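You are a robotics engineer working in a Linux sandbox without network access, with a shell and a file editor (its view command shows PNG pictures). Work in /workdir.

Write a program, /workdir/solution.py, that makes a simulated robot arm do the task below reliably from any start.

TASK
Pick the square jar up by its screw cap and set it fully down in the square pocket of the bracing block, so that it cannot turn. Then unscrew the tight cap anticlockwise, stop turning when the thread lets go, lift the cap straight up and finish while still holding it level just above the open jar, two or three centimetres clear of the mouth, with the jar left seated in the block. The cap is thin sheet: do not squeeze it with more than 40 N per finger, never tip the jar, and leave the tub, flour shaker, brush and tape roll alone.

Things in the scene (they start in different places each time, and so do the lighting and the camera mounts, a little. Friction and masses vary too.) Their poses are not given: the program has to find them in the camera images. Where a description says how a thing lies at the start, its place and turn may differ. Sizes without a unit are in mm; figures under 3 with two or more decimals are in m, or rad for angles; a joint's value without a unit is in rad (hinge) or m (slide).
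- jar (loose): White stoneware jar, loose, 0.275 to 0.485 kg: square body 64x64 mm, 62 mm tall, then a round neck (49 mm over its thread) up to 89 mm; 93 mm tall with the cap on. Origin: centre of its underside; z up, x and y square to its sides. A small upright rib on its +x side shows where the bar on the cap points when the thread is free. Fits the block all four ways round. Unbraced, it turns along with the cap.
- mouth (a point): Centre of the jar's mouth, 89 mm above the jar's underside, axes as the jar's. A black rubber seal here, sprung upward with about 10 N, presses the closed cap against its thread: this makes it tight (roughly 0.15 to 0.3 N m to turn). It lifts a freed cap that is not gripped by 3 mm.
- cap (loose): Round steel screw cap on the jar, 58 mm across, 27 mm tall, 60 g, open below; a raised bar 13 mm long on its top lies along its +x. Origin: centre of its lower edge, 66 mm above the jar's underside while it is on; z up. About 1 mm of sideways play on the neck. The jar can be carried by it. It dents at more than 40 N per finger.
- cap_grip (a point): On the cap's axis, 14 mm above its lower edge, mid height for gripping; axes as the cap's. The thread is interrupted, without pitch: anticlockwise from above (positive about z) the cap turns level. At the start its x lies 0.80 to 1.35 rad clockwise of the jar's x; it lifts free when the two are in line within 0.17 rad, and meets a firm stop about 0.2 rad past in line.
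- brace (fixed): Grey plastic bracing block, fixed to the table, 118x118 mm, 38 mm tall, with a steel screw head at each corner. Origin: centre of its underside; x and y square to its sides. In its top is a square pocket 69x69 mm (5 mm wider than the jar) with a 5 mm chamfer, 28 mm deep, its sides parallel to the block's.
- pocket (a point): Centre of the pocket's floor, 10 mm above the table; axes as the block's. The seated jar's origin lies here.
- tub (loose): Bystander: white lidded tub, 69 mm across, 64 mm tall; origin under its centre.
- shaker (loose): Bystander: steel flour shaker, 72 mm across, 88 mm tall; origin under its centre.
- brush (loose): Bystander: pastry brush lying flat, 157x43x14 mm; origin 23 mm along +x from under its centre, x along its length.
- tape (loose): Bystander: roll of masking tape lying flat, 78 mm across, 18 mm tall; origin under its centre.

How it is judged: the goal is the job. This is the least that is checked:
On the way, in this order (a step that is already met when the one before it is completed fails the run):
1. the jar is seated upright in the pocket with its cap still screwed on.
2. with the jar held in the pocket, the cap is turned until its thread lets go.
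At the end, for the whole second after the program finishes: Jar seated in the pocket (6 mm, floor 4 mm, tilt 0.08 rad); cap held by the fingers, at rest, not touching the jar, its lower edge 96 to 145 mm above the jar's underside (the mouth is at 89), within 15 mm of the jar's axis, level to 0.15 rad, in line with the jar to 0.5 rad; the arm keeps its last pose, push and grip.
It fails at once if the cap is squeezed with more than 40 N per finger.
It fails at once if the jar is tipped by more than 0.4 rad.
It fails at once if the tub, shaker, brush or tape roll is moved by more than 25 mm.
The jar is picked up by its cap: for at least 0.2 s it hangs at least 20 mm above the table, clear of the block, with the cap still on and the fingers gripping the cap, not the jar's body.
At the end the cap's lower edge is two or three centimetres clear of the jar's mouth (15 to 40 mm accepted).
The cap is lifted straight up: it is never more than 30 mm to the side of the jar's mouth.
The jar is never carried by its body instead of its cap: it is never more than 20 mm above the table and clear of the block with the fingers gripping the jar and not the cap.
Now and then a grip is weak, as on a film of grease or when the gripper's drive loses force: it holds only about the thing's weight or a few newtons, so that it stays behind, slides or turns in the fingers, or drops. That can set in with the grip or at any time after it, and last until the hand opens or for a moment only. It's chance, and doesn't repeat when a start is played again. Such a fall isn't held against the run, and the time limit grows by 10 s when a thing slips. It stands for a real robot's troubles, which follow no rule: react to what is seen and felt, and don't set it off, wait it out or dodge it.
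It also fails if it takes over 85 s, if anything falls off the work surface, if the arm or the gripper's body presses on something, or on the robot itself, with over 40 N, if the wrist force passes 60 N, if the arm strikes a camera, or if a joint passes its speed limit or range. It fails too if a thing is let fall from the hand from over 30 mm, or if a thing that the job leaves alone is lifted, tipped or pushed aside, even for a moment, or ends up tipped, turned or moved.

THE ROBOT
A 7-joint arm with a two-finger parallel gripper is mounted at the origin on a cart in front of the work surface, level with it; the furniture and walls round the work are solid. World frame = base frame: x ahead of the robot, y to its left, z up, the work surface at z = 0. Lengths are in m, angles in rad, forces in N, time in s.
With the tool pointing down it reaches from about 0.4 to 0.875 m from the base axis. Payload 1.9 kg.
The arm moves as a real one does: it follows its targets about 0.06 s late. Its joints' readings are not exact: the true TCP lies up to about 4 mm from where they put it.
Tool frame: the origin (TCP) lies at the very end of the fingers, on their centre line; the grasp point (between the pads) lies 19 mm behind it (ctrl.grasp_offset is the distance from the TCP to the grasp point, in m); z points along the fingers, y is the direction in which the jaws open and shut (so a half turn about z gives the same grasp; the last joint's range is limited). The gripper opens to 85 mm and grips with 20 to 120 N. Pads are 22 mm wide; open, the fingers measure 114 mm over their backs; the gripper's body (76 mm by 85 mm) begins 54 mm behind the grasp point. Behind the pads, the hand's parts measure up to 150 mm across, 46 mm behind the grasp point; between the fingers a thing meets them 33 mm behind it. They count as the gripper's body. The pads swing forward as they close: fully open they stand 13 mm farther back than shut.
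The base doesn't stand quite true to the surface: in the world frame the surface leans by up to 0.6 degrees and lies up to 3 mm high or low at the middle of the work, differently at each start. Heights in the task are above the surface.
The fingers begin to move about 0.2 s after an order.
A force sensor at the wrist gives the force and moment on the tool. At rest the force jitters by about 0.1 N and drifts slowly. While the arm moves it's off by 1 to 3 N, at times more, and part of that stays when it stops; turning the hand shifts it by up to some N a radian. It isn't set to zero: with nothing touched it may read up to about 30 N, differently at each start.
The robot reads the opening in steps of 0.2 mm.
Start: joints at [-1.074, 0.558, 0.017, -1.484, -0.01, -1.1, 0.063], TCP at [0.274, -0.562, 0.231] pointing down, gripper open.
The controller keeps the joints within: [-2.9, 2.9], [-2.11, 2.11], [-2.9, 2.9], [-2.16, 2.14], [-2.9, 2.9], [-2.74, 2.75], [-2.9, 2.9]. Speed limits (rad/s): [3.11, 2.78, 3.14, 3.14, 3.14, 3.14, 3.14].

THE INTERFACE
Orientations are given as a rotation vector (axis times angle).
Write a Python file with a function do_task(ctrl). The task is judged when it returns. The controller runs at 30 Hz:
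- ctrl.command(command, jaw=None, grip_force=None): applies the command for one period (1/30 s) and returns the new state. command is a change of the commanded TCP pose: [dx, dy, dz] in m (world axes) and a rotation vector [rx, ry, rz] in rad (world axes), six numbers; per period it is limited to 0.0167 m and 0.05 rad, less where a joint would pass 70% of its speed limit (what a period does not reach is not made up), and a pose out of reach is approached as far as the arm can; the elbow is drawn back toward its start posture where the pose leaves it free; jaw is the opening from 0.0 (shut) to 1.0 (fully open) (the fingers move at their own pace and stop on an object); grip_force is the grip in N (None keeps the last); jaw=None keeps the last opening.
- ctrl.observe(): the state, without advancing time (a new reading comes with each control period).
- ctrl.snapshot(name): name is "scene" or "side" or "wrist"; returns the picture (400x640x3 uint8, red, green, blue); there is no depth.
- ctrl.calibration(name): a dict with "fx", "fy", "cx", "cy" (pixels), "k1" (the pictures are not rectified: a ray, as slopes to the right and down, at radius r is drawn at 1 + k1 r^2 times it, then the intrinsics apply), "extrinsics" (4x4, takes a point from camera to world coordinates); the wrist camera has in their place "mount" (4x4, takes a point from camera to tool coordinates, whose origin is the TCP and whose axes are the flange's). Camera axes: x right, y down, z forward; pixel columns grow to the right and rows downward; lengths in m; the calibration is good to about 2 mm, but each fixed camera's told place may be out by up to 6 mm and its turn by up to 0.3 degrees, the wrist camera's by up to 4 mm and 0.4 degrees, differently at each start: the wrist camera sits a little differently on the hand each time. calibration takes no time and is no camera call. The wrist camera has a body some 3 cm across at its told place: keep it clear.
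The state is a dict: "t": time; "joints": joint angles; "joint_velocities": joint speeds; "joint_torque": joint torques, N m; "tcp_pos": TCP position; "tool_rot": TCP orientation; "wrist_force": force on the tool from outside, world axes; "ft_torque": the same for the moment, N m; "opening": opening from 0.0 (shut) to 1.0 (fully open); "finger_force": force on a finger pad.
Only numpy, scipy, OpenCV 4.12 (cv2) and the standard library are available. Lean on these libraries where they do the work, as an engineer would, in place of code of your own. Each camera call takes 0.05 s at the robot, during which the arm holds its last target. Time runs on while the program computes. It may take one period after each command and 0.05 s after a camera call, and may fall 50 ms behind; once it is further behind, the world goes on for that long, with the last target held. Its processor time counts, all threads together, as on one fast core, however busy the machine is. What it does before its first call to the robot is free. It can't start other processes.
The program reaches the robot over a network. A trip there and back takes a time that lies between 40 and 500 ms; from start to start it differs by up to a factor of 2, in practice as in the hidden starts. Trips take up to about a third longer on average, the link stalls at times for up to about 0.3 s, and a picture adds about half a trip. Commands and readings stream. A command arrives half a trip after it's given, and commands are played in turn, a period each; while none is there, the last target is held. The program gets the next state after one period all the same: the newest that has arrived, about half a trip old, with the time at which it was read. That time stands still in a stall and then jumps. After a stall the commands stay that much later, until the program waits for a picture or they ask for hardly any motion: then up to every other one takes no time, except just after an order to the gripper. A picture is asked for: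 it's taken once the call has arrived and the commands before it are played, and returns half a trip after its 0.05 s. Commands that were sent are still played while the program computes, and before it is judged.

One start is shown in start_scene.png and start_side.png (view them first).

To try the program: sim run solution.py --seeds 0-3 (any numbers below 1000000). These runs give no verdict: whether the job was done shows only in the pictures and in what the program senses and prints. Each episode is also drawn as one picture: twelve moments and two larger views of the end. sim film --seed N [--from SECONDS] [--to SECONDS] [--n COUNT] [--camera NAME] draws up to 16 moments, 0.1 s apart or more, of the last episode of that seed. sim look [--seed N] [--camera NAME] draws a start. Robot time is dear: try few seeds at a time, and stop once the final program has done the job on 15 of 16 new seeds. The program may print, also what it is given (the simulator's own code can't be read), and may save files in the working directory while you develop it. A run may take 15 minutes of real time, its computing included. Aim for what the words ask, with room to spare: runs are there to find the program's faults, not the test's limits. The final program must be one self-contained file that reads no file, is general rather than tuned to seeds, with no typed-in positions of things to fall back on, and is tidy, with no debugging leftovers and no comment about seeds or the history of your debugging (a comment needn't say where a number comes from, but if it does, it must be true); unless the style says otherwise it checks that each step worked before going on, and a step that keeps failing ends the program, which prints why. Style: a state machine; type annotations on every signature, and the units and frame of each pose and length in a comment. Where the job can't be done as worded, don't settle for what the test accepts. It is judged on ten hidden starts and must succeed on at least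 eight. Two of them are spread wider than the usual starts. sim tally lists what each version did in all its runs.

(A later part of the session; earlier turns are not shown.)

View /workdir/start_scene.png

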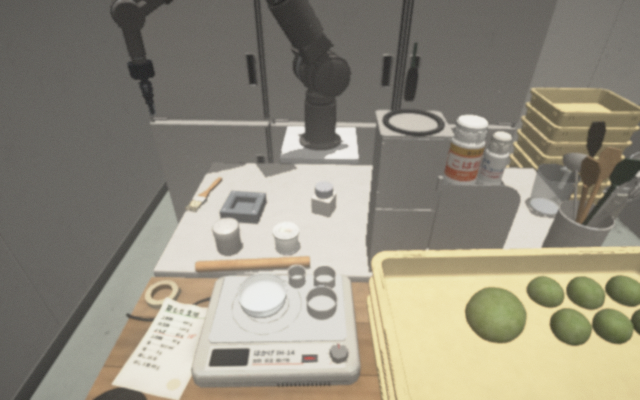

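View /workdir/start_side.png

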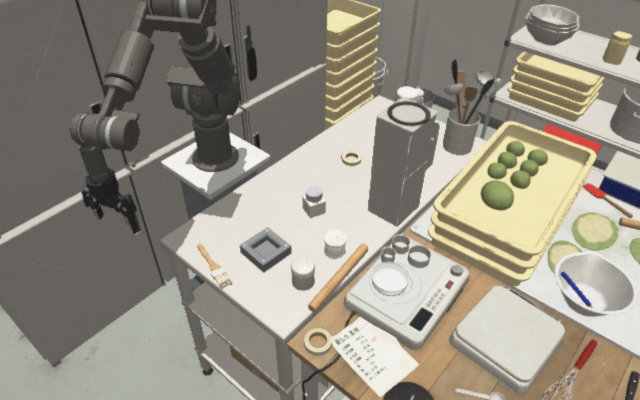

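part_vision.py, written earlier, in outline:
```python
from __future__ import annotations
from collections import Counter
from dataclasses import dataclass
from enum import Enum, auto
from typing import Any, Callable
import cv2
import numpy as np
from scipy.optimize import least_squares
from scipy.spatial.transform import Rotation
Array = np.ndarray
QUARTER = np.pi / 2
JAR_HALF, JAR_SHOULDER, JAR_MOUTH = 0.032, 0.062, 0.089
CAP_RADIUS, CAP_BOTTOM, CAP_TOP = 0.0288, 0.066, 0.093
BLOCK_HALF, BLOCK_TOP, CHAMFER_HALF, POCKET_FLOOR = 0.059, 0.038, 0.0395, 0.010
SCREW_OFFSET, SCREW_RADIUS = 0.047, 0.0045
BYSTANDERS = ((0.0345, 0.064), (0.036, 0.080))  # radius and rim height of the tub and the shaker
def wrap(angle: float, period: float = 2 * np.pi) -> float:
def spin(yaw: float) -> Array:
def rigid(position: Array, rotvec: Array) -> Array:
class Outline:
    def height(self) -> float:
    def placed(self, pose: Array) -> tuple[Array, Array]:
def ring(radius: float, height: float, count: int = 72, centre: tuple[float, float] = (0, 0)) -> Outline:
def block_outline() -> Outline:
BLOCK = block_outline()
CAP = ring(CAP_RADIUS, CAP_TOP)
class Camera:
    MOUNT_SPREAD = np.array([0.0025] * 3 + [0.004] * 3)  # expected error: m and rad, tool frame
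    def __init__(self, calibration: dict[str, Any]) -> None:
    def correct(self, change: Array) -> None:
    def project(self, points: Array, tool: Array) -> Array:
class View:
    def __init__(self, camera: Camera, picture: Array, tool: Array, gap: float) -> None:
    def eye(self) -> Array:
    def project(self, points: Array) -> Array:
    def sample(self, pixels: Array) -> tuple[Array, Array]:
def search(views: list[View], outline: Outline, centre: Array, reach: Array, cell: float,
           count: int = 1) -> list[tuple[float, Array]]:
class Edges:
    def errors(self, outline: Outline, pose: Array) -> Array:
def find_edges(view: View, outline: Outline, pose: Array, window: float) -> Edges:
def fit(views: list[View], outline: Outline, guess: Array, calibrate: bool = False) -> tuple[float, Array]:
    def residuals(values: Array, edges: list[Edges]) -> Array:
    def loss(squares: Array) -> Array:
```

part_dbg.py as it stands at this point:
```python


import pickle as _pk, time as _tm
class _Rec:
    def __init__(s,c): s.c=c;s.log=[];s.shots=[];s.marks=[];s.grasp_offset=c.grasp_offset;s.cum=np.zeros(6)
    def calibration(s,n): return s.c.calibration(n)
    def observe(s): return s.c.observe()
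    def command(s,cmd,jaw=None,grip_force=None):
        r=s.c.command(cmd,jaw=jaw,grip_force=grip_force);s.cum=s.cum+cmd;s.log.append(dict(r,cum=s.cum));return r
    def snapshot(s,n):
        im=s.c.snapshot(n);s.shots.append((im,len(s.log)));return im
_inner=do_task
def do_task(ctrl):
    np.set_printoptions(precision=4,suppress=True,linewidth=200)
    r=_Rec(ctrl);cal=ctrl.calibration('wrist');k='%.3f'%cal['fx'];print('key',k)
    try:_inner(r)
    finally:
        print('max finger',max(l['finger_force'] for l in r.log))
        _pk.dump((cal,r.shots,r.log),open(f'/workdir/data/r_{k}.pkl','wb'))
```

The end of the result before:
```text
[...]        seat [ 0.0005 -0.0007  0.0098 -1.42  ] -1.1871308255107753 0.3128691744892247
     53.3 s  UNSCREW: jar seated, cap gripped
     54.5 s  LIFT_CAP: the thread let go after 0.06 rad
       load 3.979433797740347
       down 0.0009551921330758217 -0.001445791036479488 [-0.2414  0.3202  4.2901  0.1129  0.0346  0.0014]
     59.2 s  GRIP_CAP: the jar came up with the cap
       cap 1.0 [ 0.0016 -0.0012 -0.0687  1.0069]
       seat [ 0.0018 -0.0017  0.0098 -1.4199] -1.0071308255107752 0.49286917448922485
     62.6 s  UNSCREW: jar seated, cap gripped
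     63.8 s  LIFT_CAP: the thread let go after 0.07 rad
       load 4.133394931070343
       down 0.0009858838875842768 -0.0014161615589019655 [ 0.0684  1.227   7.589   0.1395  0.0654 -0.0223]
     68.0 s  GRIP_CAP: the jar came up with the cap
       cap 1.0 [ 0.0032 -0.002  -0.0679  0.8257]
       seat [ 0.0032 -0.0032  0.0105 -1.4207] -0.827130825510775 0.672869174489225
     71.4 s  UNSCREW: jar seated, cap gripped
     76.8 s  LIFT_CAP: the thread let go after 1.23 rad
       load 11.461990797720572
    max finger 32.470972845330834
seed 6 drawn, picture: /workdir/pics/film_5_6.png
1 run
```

```bash
cd /workdir; sed -i "s/k='%.3f'%cal\['fx'\]/k='%05d'%(int(abs(cal['mount'][:3].sum())*1e7)%100000)/" part_dbg.py; cp data/r_359.915.pkl data/r_s6.pkl; python3 -c "
import pickle;l=pickle.load(open('data/r_s6.pkl','rb'))[2]
import numpy as np;t=np.array([x['t'] for x in l]);print([(s,np.searchsorted(t,s)) for s in (25,31,44,52,80)],len(l))"; python3 plot.py s6 1150 2250
```

View /workdir/m.png

View /workdir/m2.png

```text
[(25, np.int64(635)), (31, np.int64(802)), (44, np.int64(1140)), (52, np.int64(1366)), (80, np.int64(2181))] 2628
```

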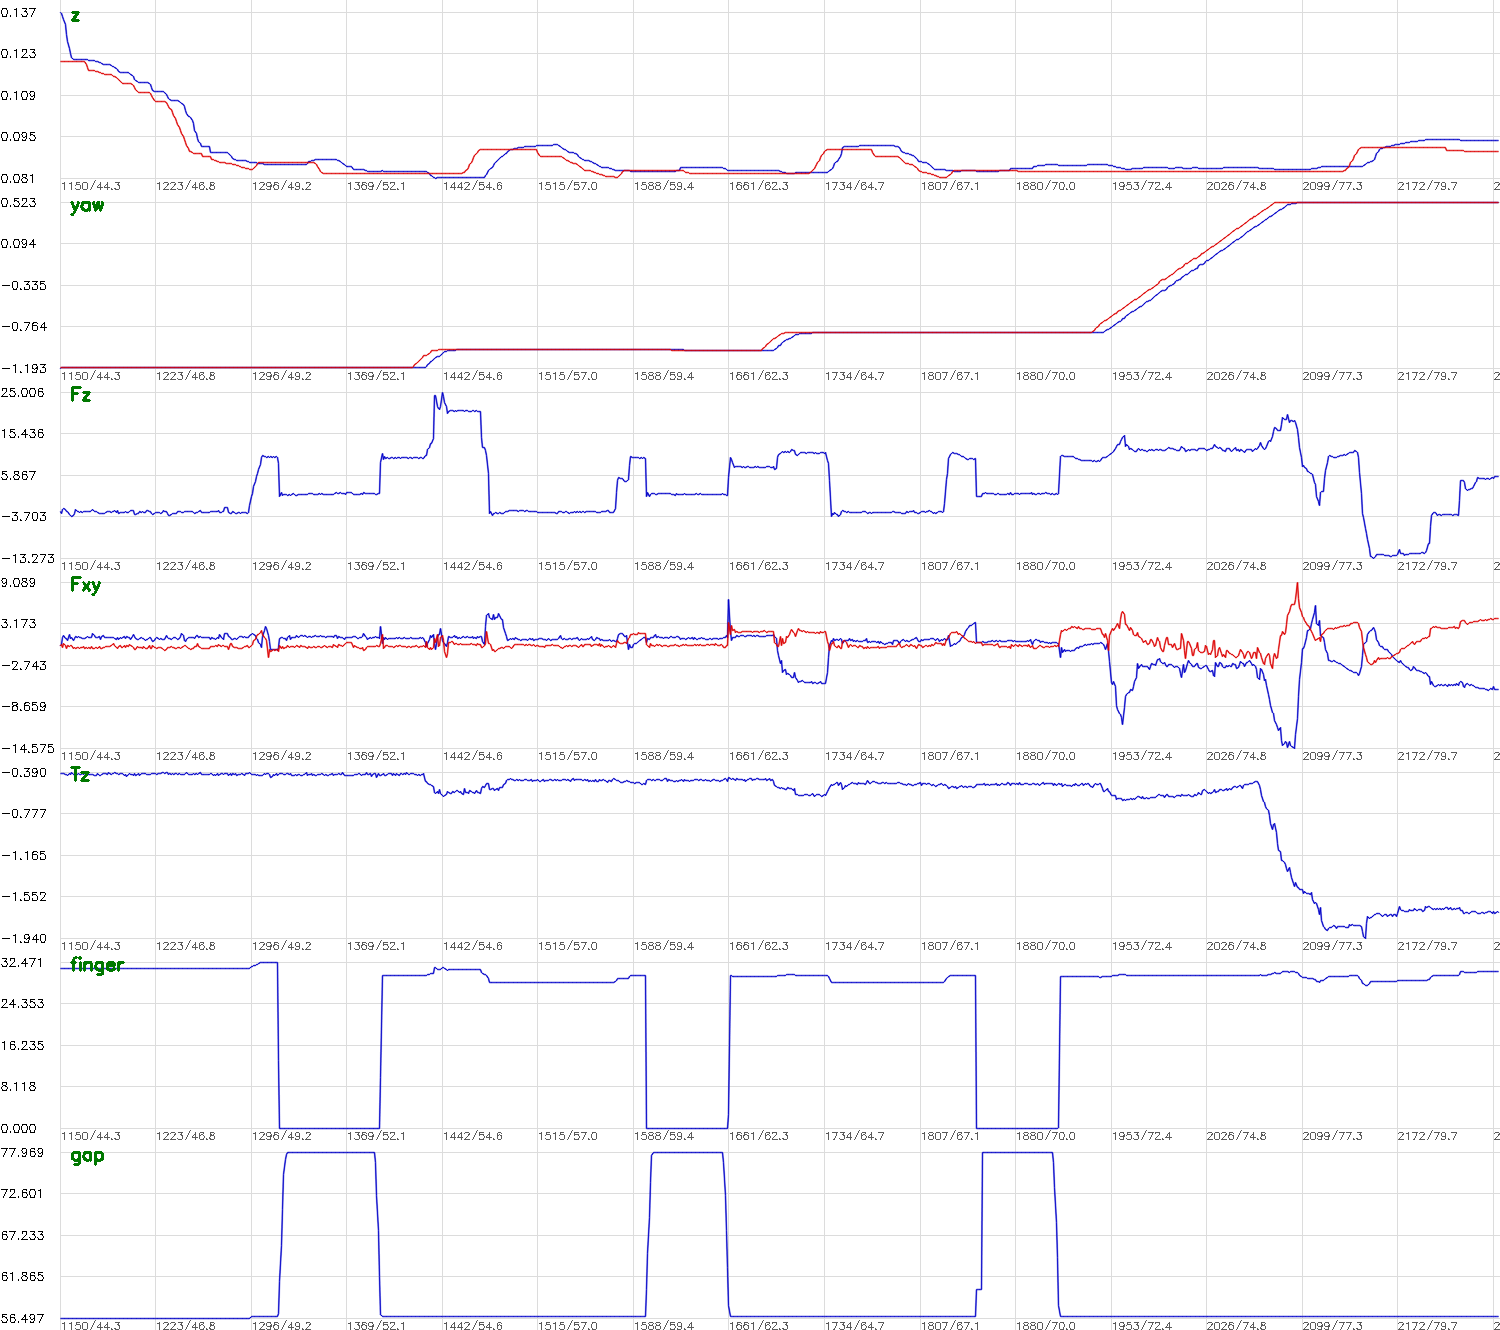

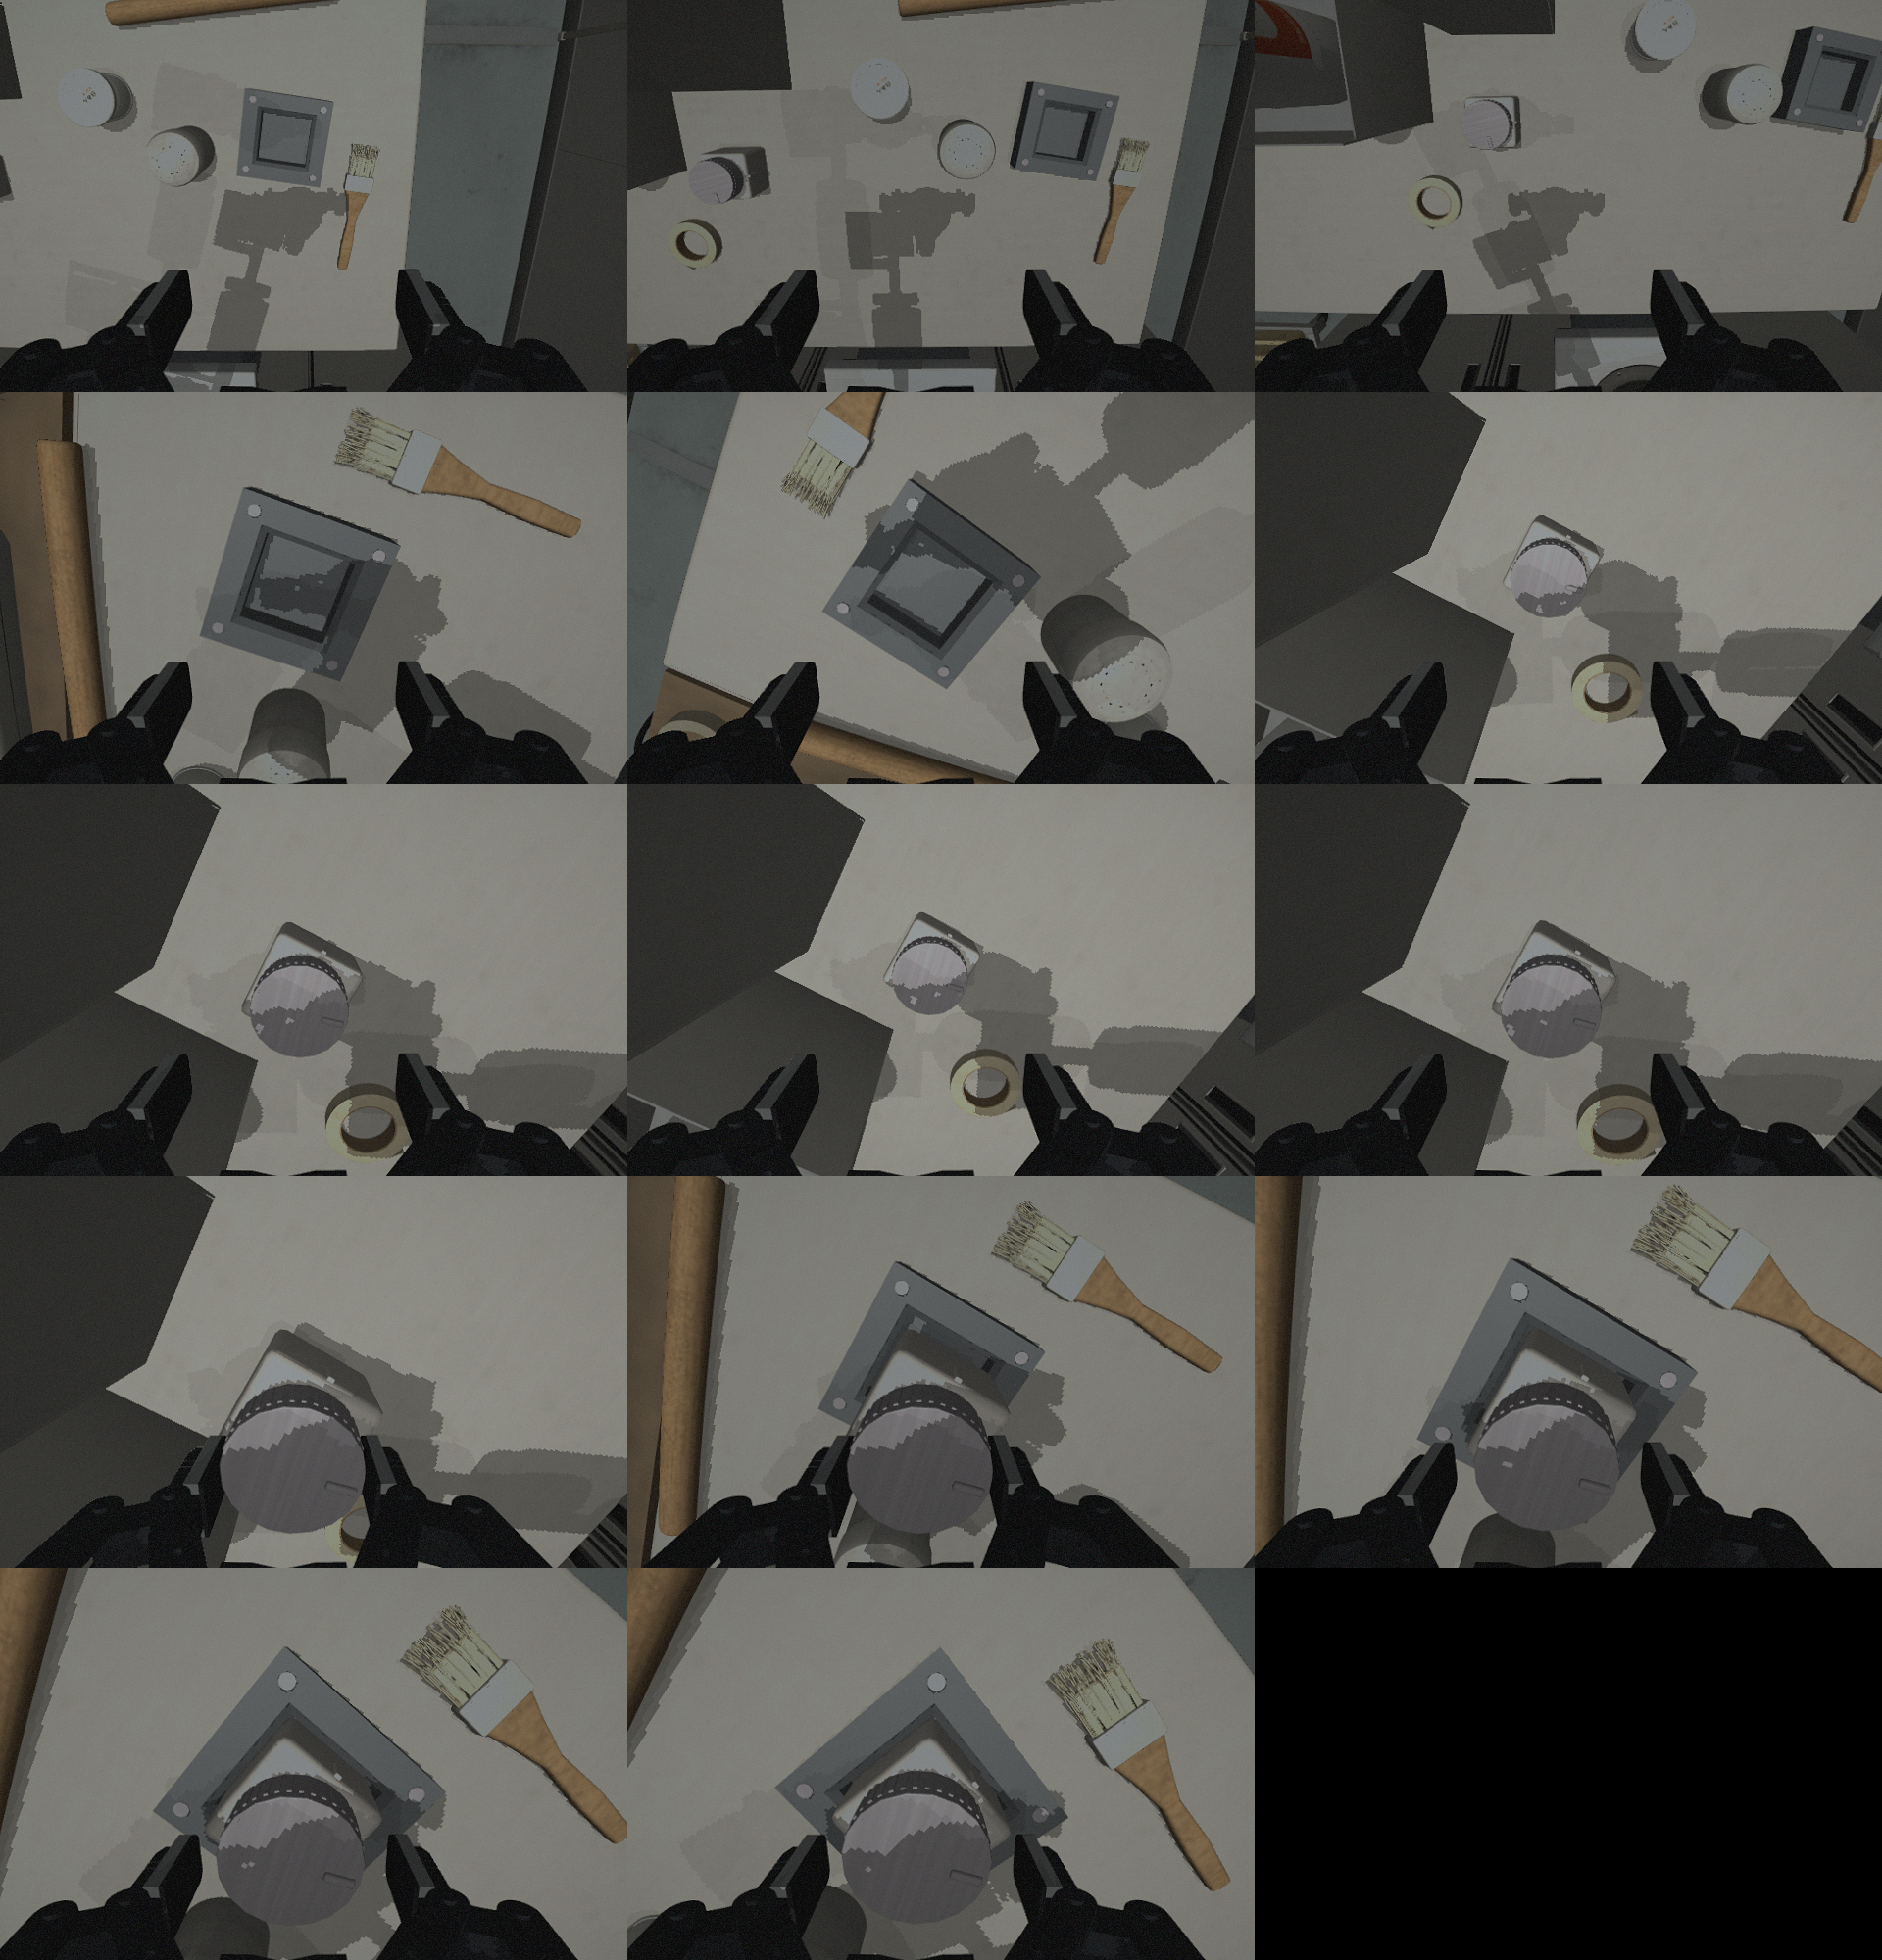

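```bash
cd /workdir; cat > t3.py <<'E'
from part_vision import *
import pickle,time,sys
np.set_printoptions(precision=4,suppress=True,linewidth=200)
def load(key):
    cal,sh,log=pickle.load(open(f'data/r_{key}.pkl','rb'));cam=Camera(cal)
    return [View(cam,im,rigid(log[i]['tcp_pos'],log[i]['tool_rot']),log[i]['opening']*.085) for im,i in sh]
def top(v,p):
    g=np.arange(-.032,.032,.0002);X,Y=np.meshgrid(g,-g);c,_=v.sample(v.project(np.dstack([X+p[0],Y+p[1],0*X+p[2]+CAP_TOP])));c=c.mean(2)
    h=c-cv2.GaussianBlur(c,(0,0),10);return np.vstack([(np.exp(c)*1.3).clip(0,255),(128+h*1500).clip(0,255)]).astype('u1')
if __name__=='__main__':
  cal,sh,log=pickle.load(open('data/p1_359.915.pkl','rb'))
  cam=Camera(cal['wrist']);V=[View(cam,im,rigid(s['tcp_pos'],s['tool_rot']),.085) for n,im,s in sh[6:]]
  W=load('s6');V+=[W[i] for i in (6,9,10,13)];out=[]
  for v,z in zip(V,(0,0,0.004,.064,.064,.014)):
    q,p=fit([v],CAP,np.r_[v.tool[:2,3]-([.011,-.008] if z==0 else 0),z,0]);print(q,p);out.append(top(v,p))
  cv2.imwrite('m.png',np.hstack(out))
E
python3 t3.py
```

View /workdir/m.png

```text
0.9583333333333334 [ 0.5535 -0.1112 -0.0008 -0.0001]
1.0 [ 0.553  -0.1127  0.0016 -0.0002]
1.0 [ 0.525   0.2359  0.0043 -0.0001]
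0.975 [ 0.5254  0.2354  0.0653 -0.0001]
0.975 [ 0.5811 -0.2243  0.0671  0.0001]
0.9696969696969697 [ 0.583  -0.2268  0.0162  0.    ]
```

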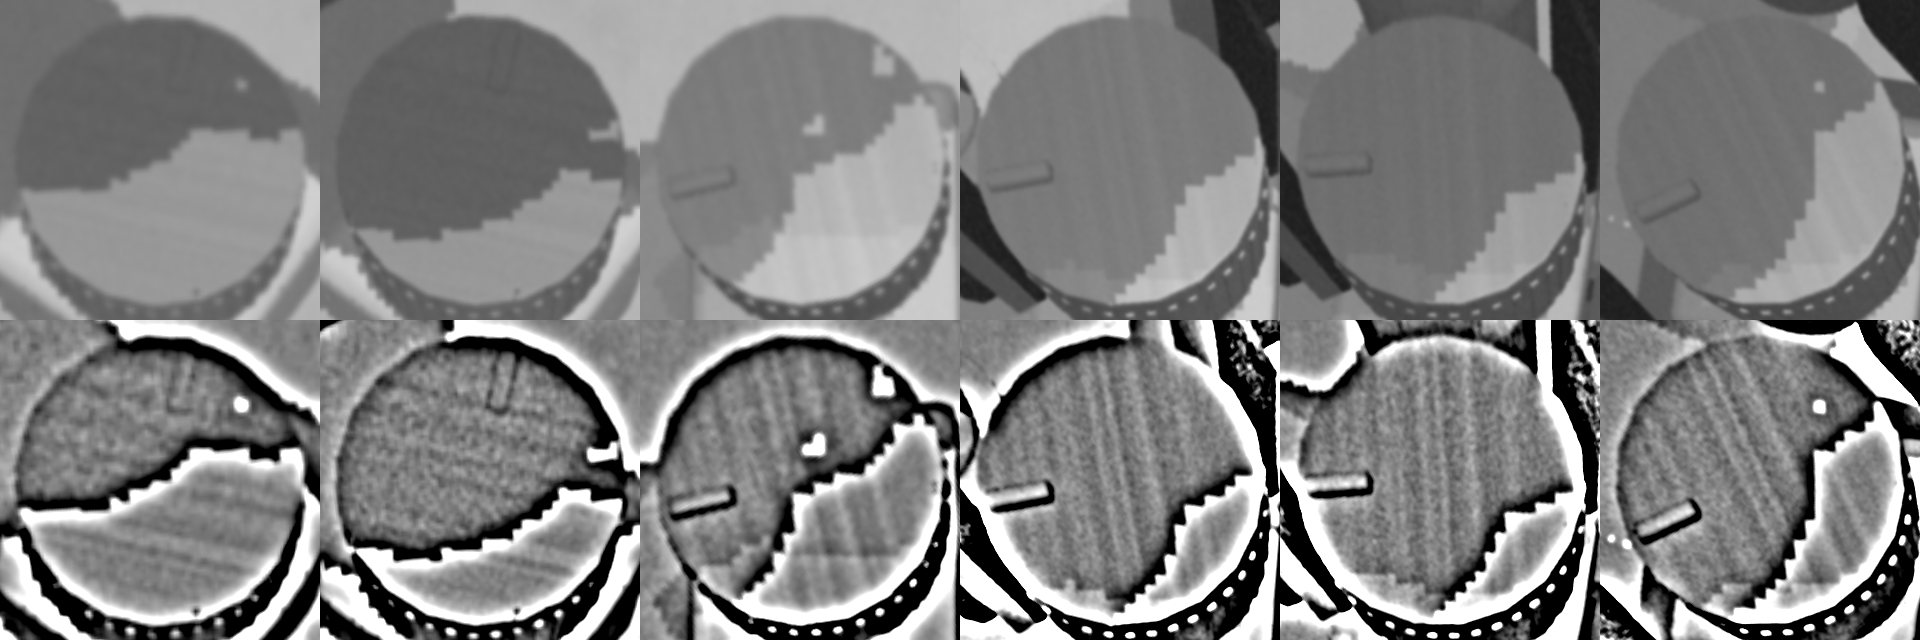

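```bash
cd /workdir; cat > t4.py <<'E'
from t3 import *
W=load('s6');out=[]
for i in (1,2,5,6):
    v=W[i];X,Y=np.meshgrid(np.arange(.35,.8,.001),np.arange(.55,.05,-.001));c,m=v.sample(v.project(np.dstack([X,Y,0*X+.004])))
    im=(np.exp(c)*1.8*m[...,None]).clip(0,255).astype('u1')[...,::-1].copy()
    for x in np.arange(.4,.8,.05):cv2.line(im,(int((x-.35)*1000+.5),0),(int((x-.35)*1000+.5),500),(0,200,0));cv2.putText(im,'%.2f'%x,(int((x-.35)*1000),495),0,.4,(0,0,255))
    for y in np.arange(.1,.55,.05):cv2.line(im,(0,int((.55-y)*1000+.5)),(450,int((.55-y)*1000+.5)),(0,200,0));cv2.putText(im,'%.2f'%y,(0,int((.55-y)*1000)),0,.4,(0,0,255))
    out.append(im)
cv2.imwrite('m.png',np.hstack(out))
E
python3 t4.py; sim film --seed 6 --from 24 --to 30 --n 4 --camera side
```

View /workdir/m.png

View /workdir/pics/film_5_6.png

```text
picture: /workdir/pics/part_0_6.png
```

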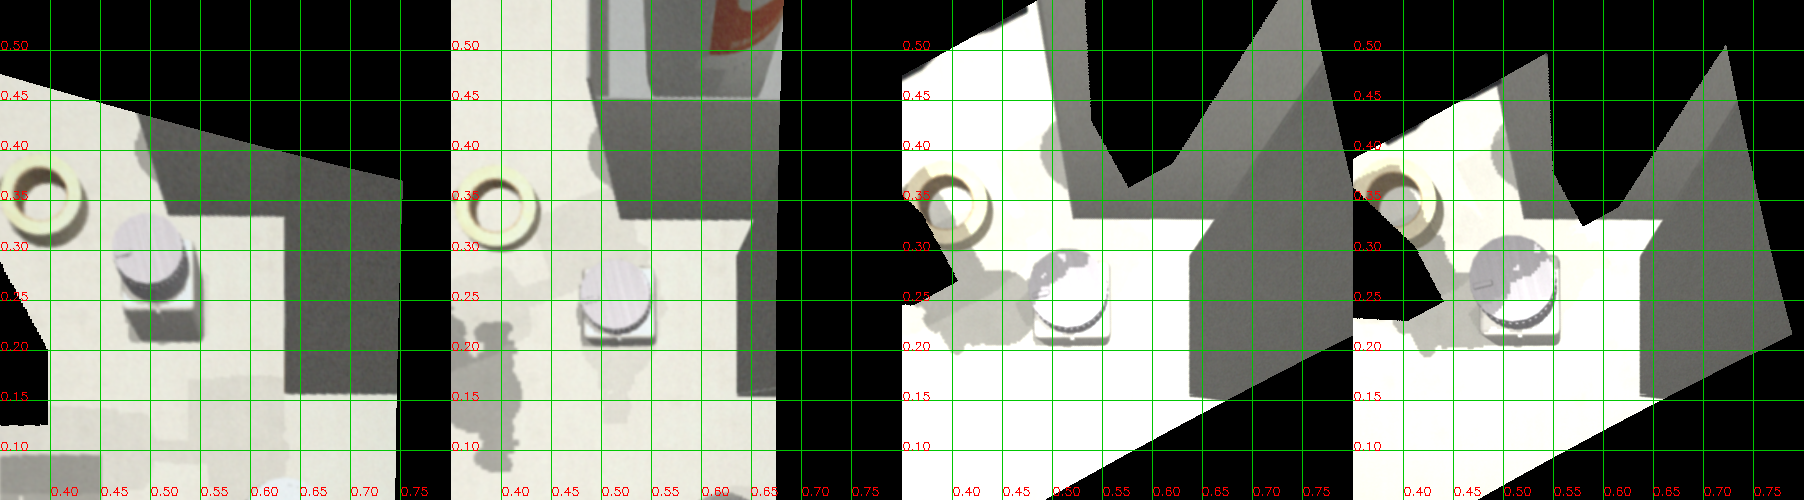

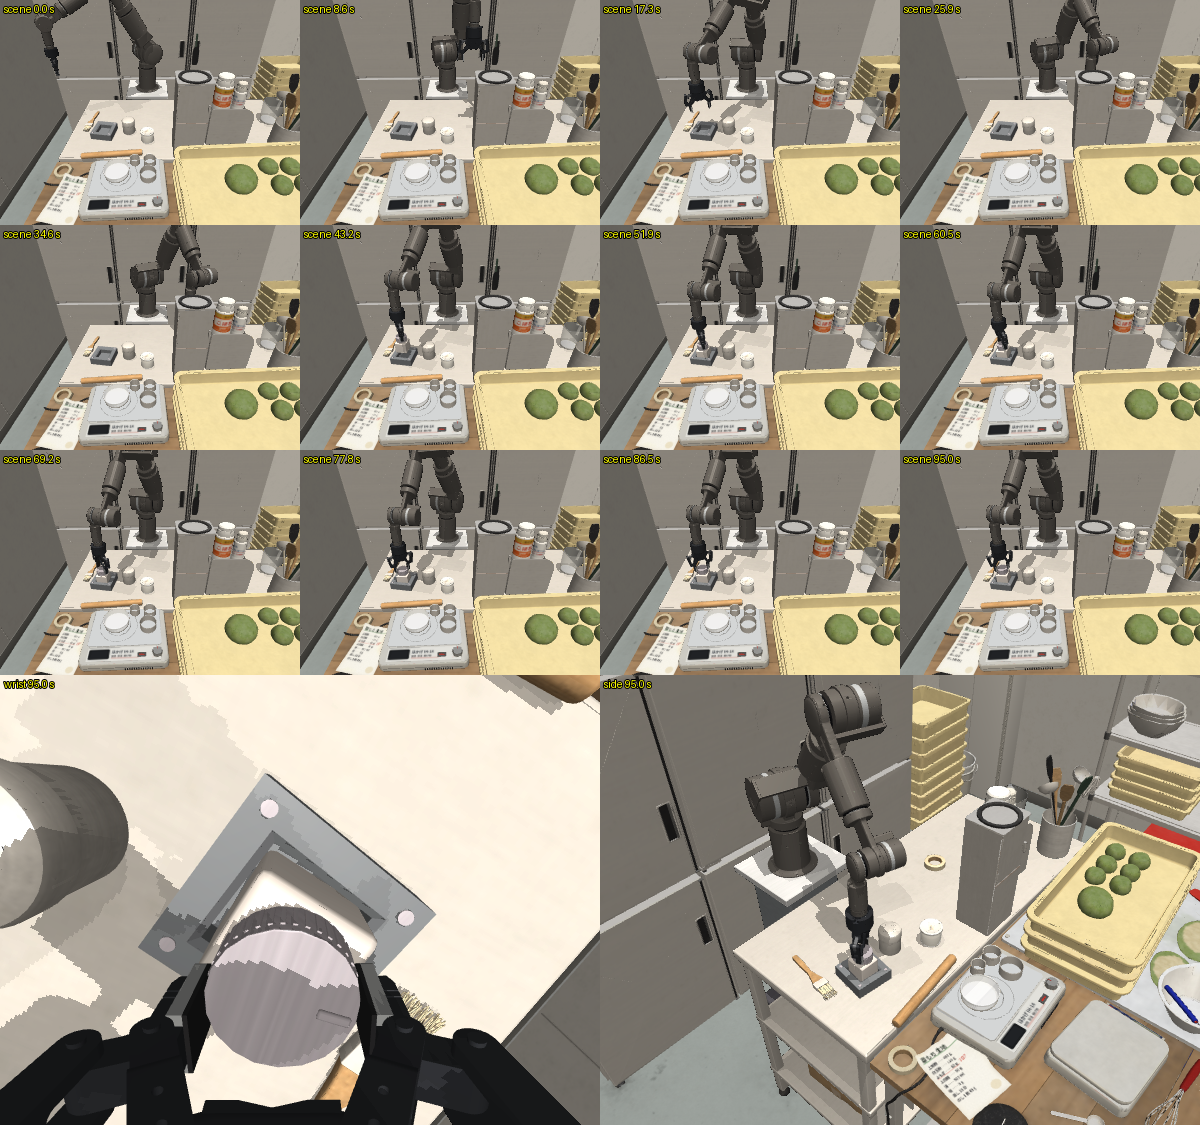

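```bash
cd /workdir; cat >> part_vision.py <<'E'


def cap_yaw(view: View, cap: Array) -> tuple[float, float]:
    """How clearly the cap's turn shows, and its yaw (rad, up to quarter turns).

    cap: x, y, z (m, world) of a jar screwed to it. Two marks are used, as either may be faint:
    the two long edges of the bar, and the grain of the brushed top, which runs across the bar.
    """
    top = cap[:3] + [0, 0, CAP_TOP]
    yaws = np.arange(0, 2 * np.pi, QUARTER / 90)
    out = np.c_[np.cos(yaws), np.sin(yaws), np.zeros(len(yaws))]
    side = np.cross([0, 0, 1], out)

    strips = (top + [0, 0, 0.0006] + out[:, None, None] * np.linspace(0.0145, 0.025, 15)[:, None]
              + side[:, None, None] * np.linspace(-0.003, 0.003, 17)[:, None, None])
    grey = view.sample(view.project(strips).reshape(len(yaws), -1, 2))[0].mean(axis=2).reshape(strips.shape[:3])
    steps = np.abs(np.median(grey[:, 2:] - grey[:, :-2], axis=2))
    bar = np.minimum(steps[:, :6].max(axis=1), steps[:, -6:].max(axis=1))
    bar = bar.reshape(4, -1).max(axis=0)

    cell = 0.0004
    x, y = np.meshgrid(*[np.arange(-CAP_RADIUS, CAP_RADIUS, cell)] * 2)
    colours, visible = view.sample(view.project(top + np.dstack([x, y, 0 * x])))
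    grey = colours.mean(axis=2)
    shadow_edges = cv2.morphologyEx(grey, cv2.MORPH_GRADIENT, np.ones((9, 9))) > 0.10
    plain = visible & ~shadow_edges & (np.hypot(x, y) < CAP_RADIUS - 0.003)
    ripple = np.clip(grey - cv2.GaussianBlur(grey, (0, 0), 2.5), -0.01, 0.01)[plain]
    grain = np.zeros(180)
    for i, direction in enumerate(out[:180]):
        rows = ((x[plain] * direction[0] + y[plain] * direction[1] + CAP_RADIUS) / cell).astype(int)
        grain[i] = np.sum(np.abs(np.bincount(rows, ripple)) / np.sqrt(np.bincount(rows) + 10))
    grain = grain.reshape(2, -1).max(axis=0)

    def standing_out(score: Array) -> Array:
        score = cv2.GaussianBlur(np.tile(score, 3)[None], (0, 0), 1.0)[0, len(score):-len(score)]
        score = score - np.median(score)
        return score / (1.5 * np.median(np.abs(score)) + 1e-6)

    total = np.minimum(standing_out(bar), 6.0) + standing_out(grain)
    print('   marks', [(round(float(s.max()), 1), round(float(yaws[s.argmax()]), 2)) for s in (standing_out(bar), standing_out(grain), total)])  #DBG
    return float(total.max()), float(yaws[total.argmax()])
E
cat > t5.py <<'E'
from t3 import *
cal,sh,log=pickle.load(open('data/p1_359.915.pkl','rb'))
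cam=Camera(cal['wrist']);V=[View(cam,im,rigid(s['tcp_pos'],s['tool_rot']),.085) for n,im,s in sh[6:]]
W=load('s6');V+=W[5:]
for v,z in zip(V,(0,0,.004,.004,.004,.004,.064,.064,.014,.014,.014)):
    q,p=fit([v],CAP,np.r_[v.tool[:2,3]-([.011,-.008] if z==0 else 0),z,0]);print(q,p,[fit([v],CAP,p+[0,0,d,0])[1][2].round(4) for d in(-.003,-.001,.002,.005)]);t=time.time();cap_yaw(v,p)
print(time.time()-t)
log=pickle.load(open('data/r_s6.pkl','rb'))[2]
print([(round(l['finger_force'],1),round(l['opening']*85,1)) for l in log[715:760:2]])
E
python3 t5.py
```

```text
0.9583333333333334 [ 0.5535 -0.1112 -0.0008 -0.0001] [np.float64(-0.0008), np.float64(-0.0007), np.float64(-0.0008), np.float64(-0.0007)]
   marks [(20.1, 0.31), (18.9, 1.36), (22.5, 1.36)]
1.0 [ 0.553  -0.1127  0.0016 -0.0002] [np.float64(0.0015), np.float64(0.0016), np.float64(0.0016), np.float64(0.0016)]
   marks [(14.3, 1.45), (10.3, 1.34), (16.3, 1.34)]
0.9861111111111112 [0.5252 0.2362 0.0045 0.0001] [np.float64(0.0045), np.float64(0.0045), np.float64(0.0044), np.float64(0.0045)]
   marks [(13.6, 0.33), (12.5, 0.24), (18.5, 0.24)]
1.0 [ 0.525   0.2359  0.0043 -0.0001] [np.float64(0.0044), np.float64(0.0043), np.float64(0.0045), np.float64(0.0043)]
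   marks [(15.8, 0.31), (15.5, 0.24), (20.4, 0.24)]
0.9722222222222222 [ 0.5238  0.2358  0.004  -0.0013] [np.float64(0.004), np.float64(0.004), np.float64(0.0038), np.float64(0.004)]
   marks [(1.8, 0.28), (12.7, 0.19), (12.7, 0.19)]
1.0 [ 0.5249  0.2361  0.0069 -0.0002] [np.float64(0.0069), np.float64(0.0069), np.float64(0.0069), np.float64(0.0069)]
   marks [(21.7, 0.28), (15.9, 0.19), (21.9, 0.19)]
0.975 [ 0.5254  0.2354  0.0653 -0.0001] [np.float64(0.0654), np.float64(0.0653), np.float64(0.0654), np.float64(0.0653)]
   marks [(27.2, 0.26), (21.2, 0.17), (27.2, 0.17)]
0.975 [ 0.5811 -0.2243  0.0671  0.0001] [np.float64(0.0671), np.float64(0.0671), np.float64(0.0671), np.float64(0.0671)]
   marks [(19.8, 0.14), (27.3, 0.07), (33.3, 0.07)]
0.9583333333333334 [ 0.5802 -0.2239  0.0155 -0.0003] [np.float64(0.0155), np.float64(0.0154), np.float64(0.0155), np.float64(0.0154)]
   marks [(17.8, 0.14), (14.9, 0.07), (20.0, 0.07)]
1.0 [ 0.5815 -0.225   0.0154  0.0002] [np.float64(0.0154), np.float64(0.0153), np.float64(0.0154), np.float64(0.0153)]
   marks [(23.2, 0.33), (14.3, 0.26), (20.3, 0.26)]
0.9696969696969697 [ 0.583  -0.2268  0.0162  0.    ] [np.float64(0.0161), np.float64(0.0162), np.float64(0.0161), np.float64(0.0162)]
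   marks [(29.5, 0.52), (13.6, 0.44), (19.6, 0.44)]
0.026217222213745117
[(0.0, 85.0), (0.0, 78.4), (0.0, 69.4), (0.3, 58.8), (28.5, 56.8), (28.0, 56.8), (27.6, 56.8), (21.5, 57.0), (5.7, 57.4), (4.7, 57.4), (4.3, 57.4), (4.1, 57.4), (4.1, 57.4), (4.0, 57.4), (4.0, 57.4), (4.0, 57.4), (3.9, 57.4), (3.8, 57.4), (4.2, 57.4), (4.4, 57.4), (0.0, 58.8), (0.0, 67.9), (0.0, 82.2)]
```

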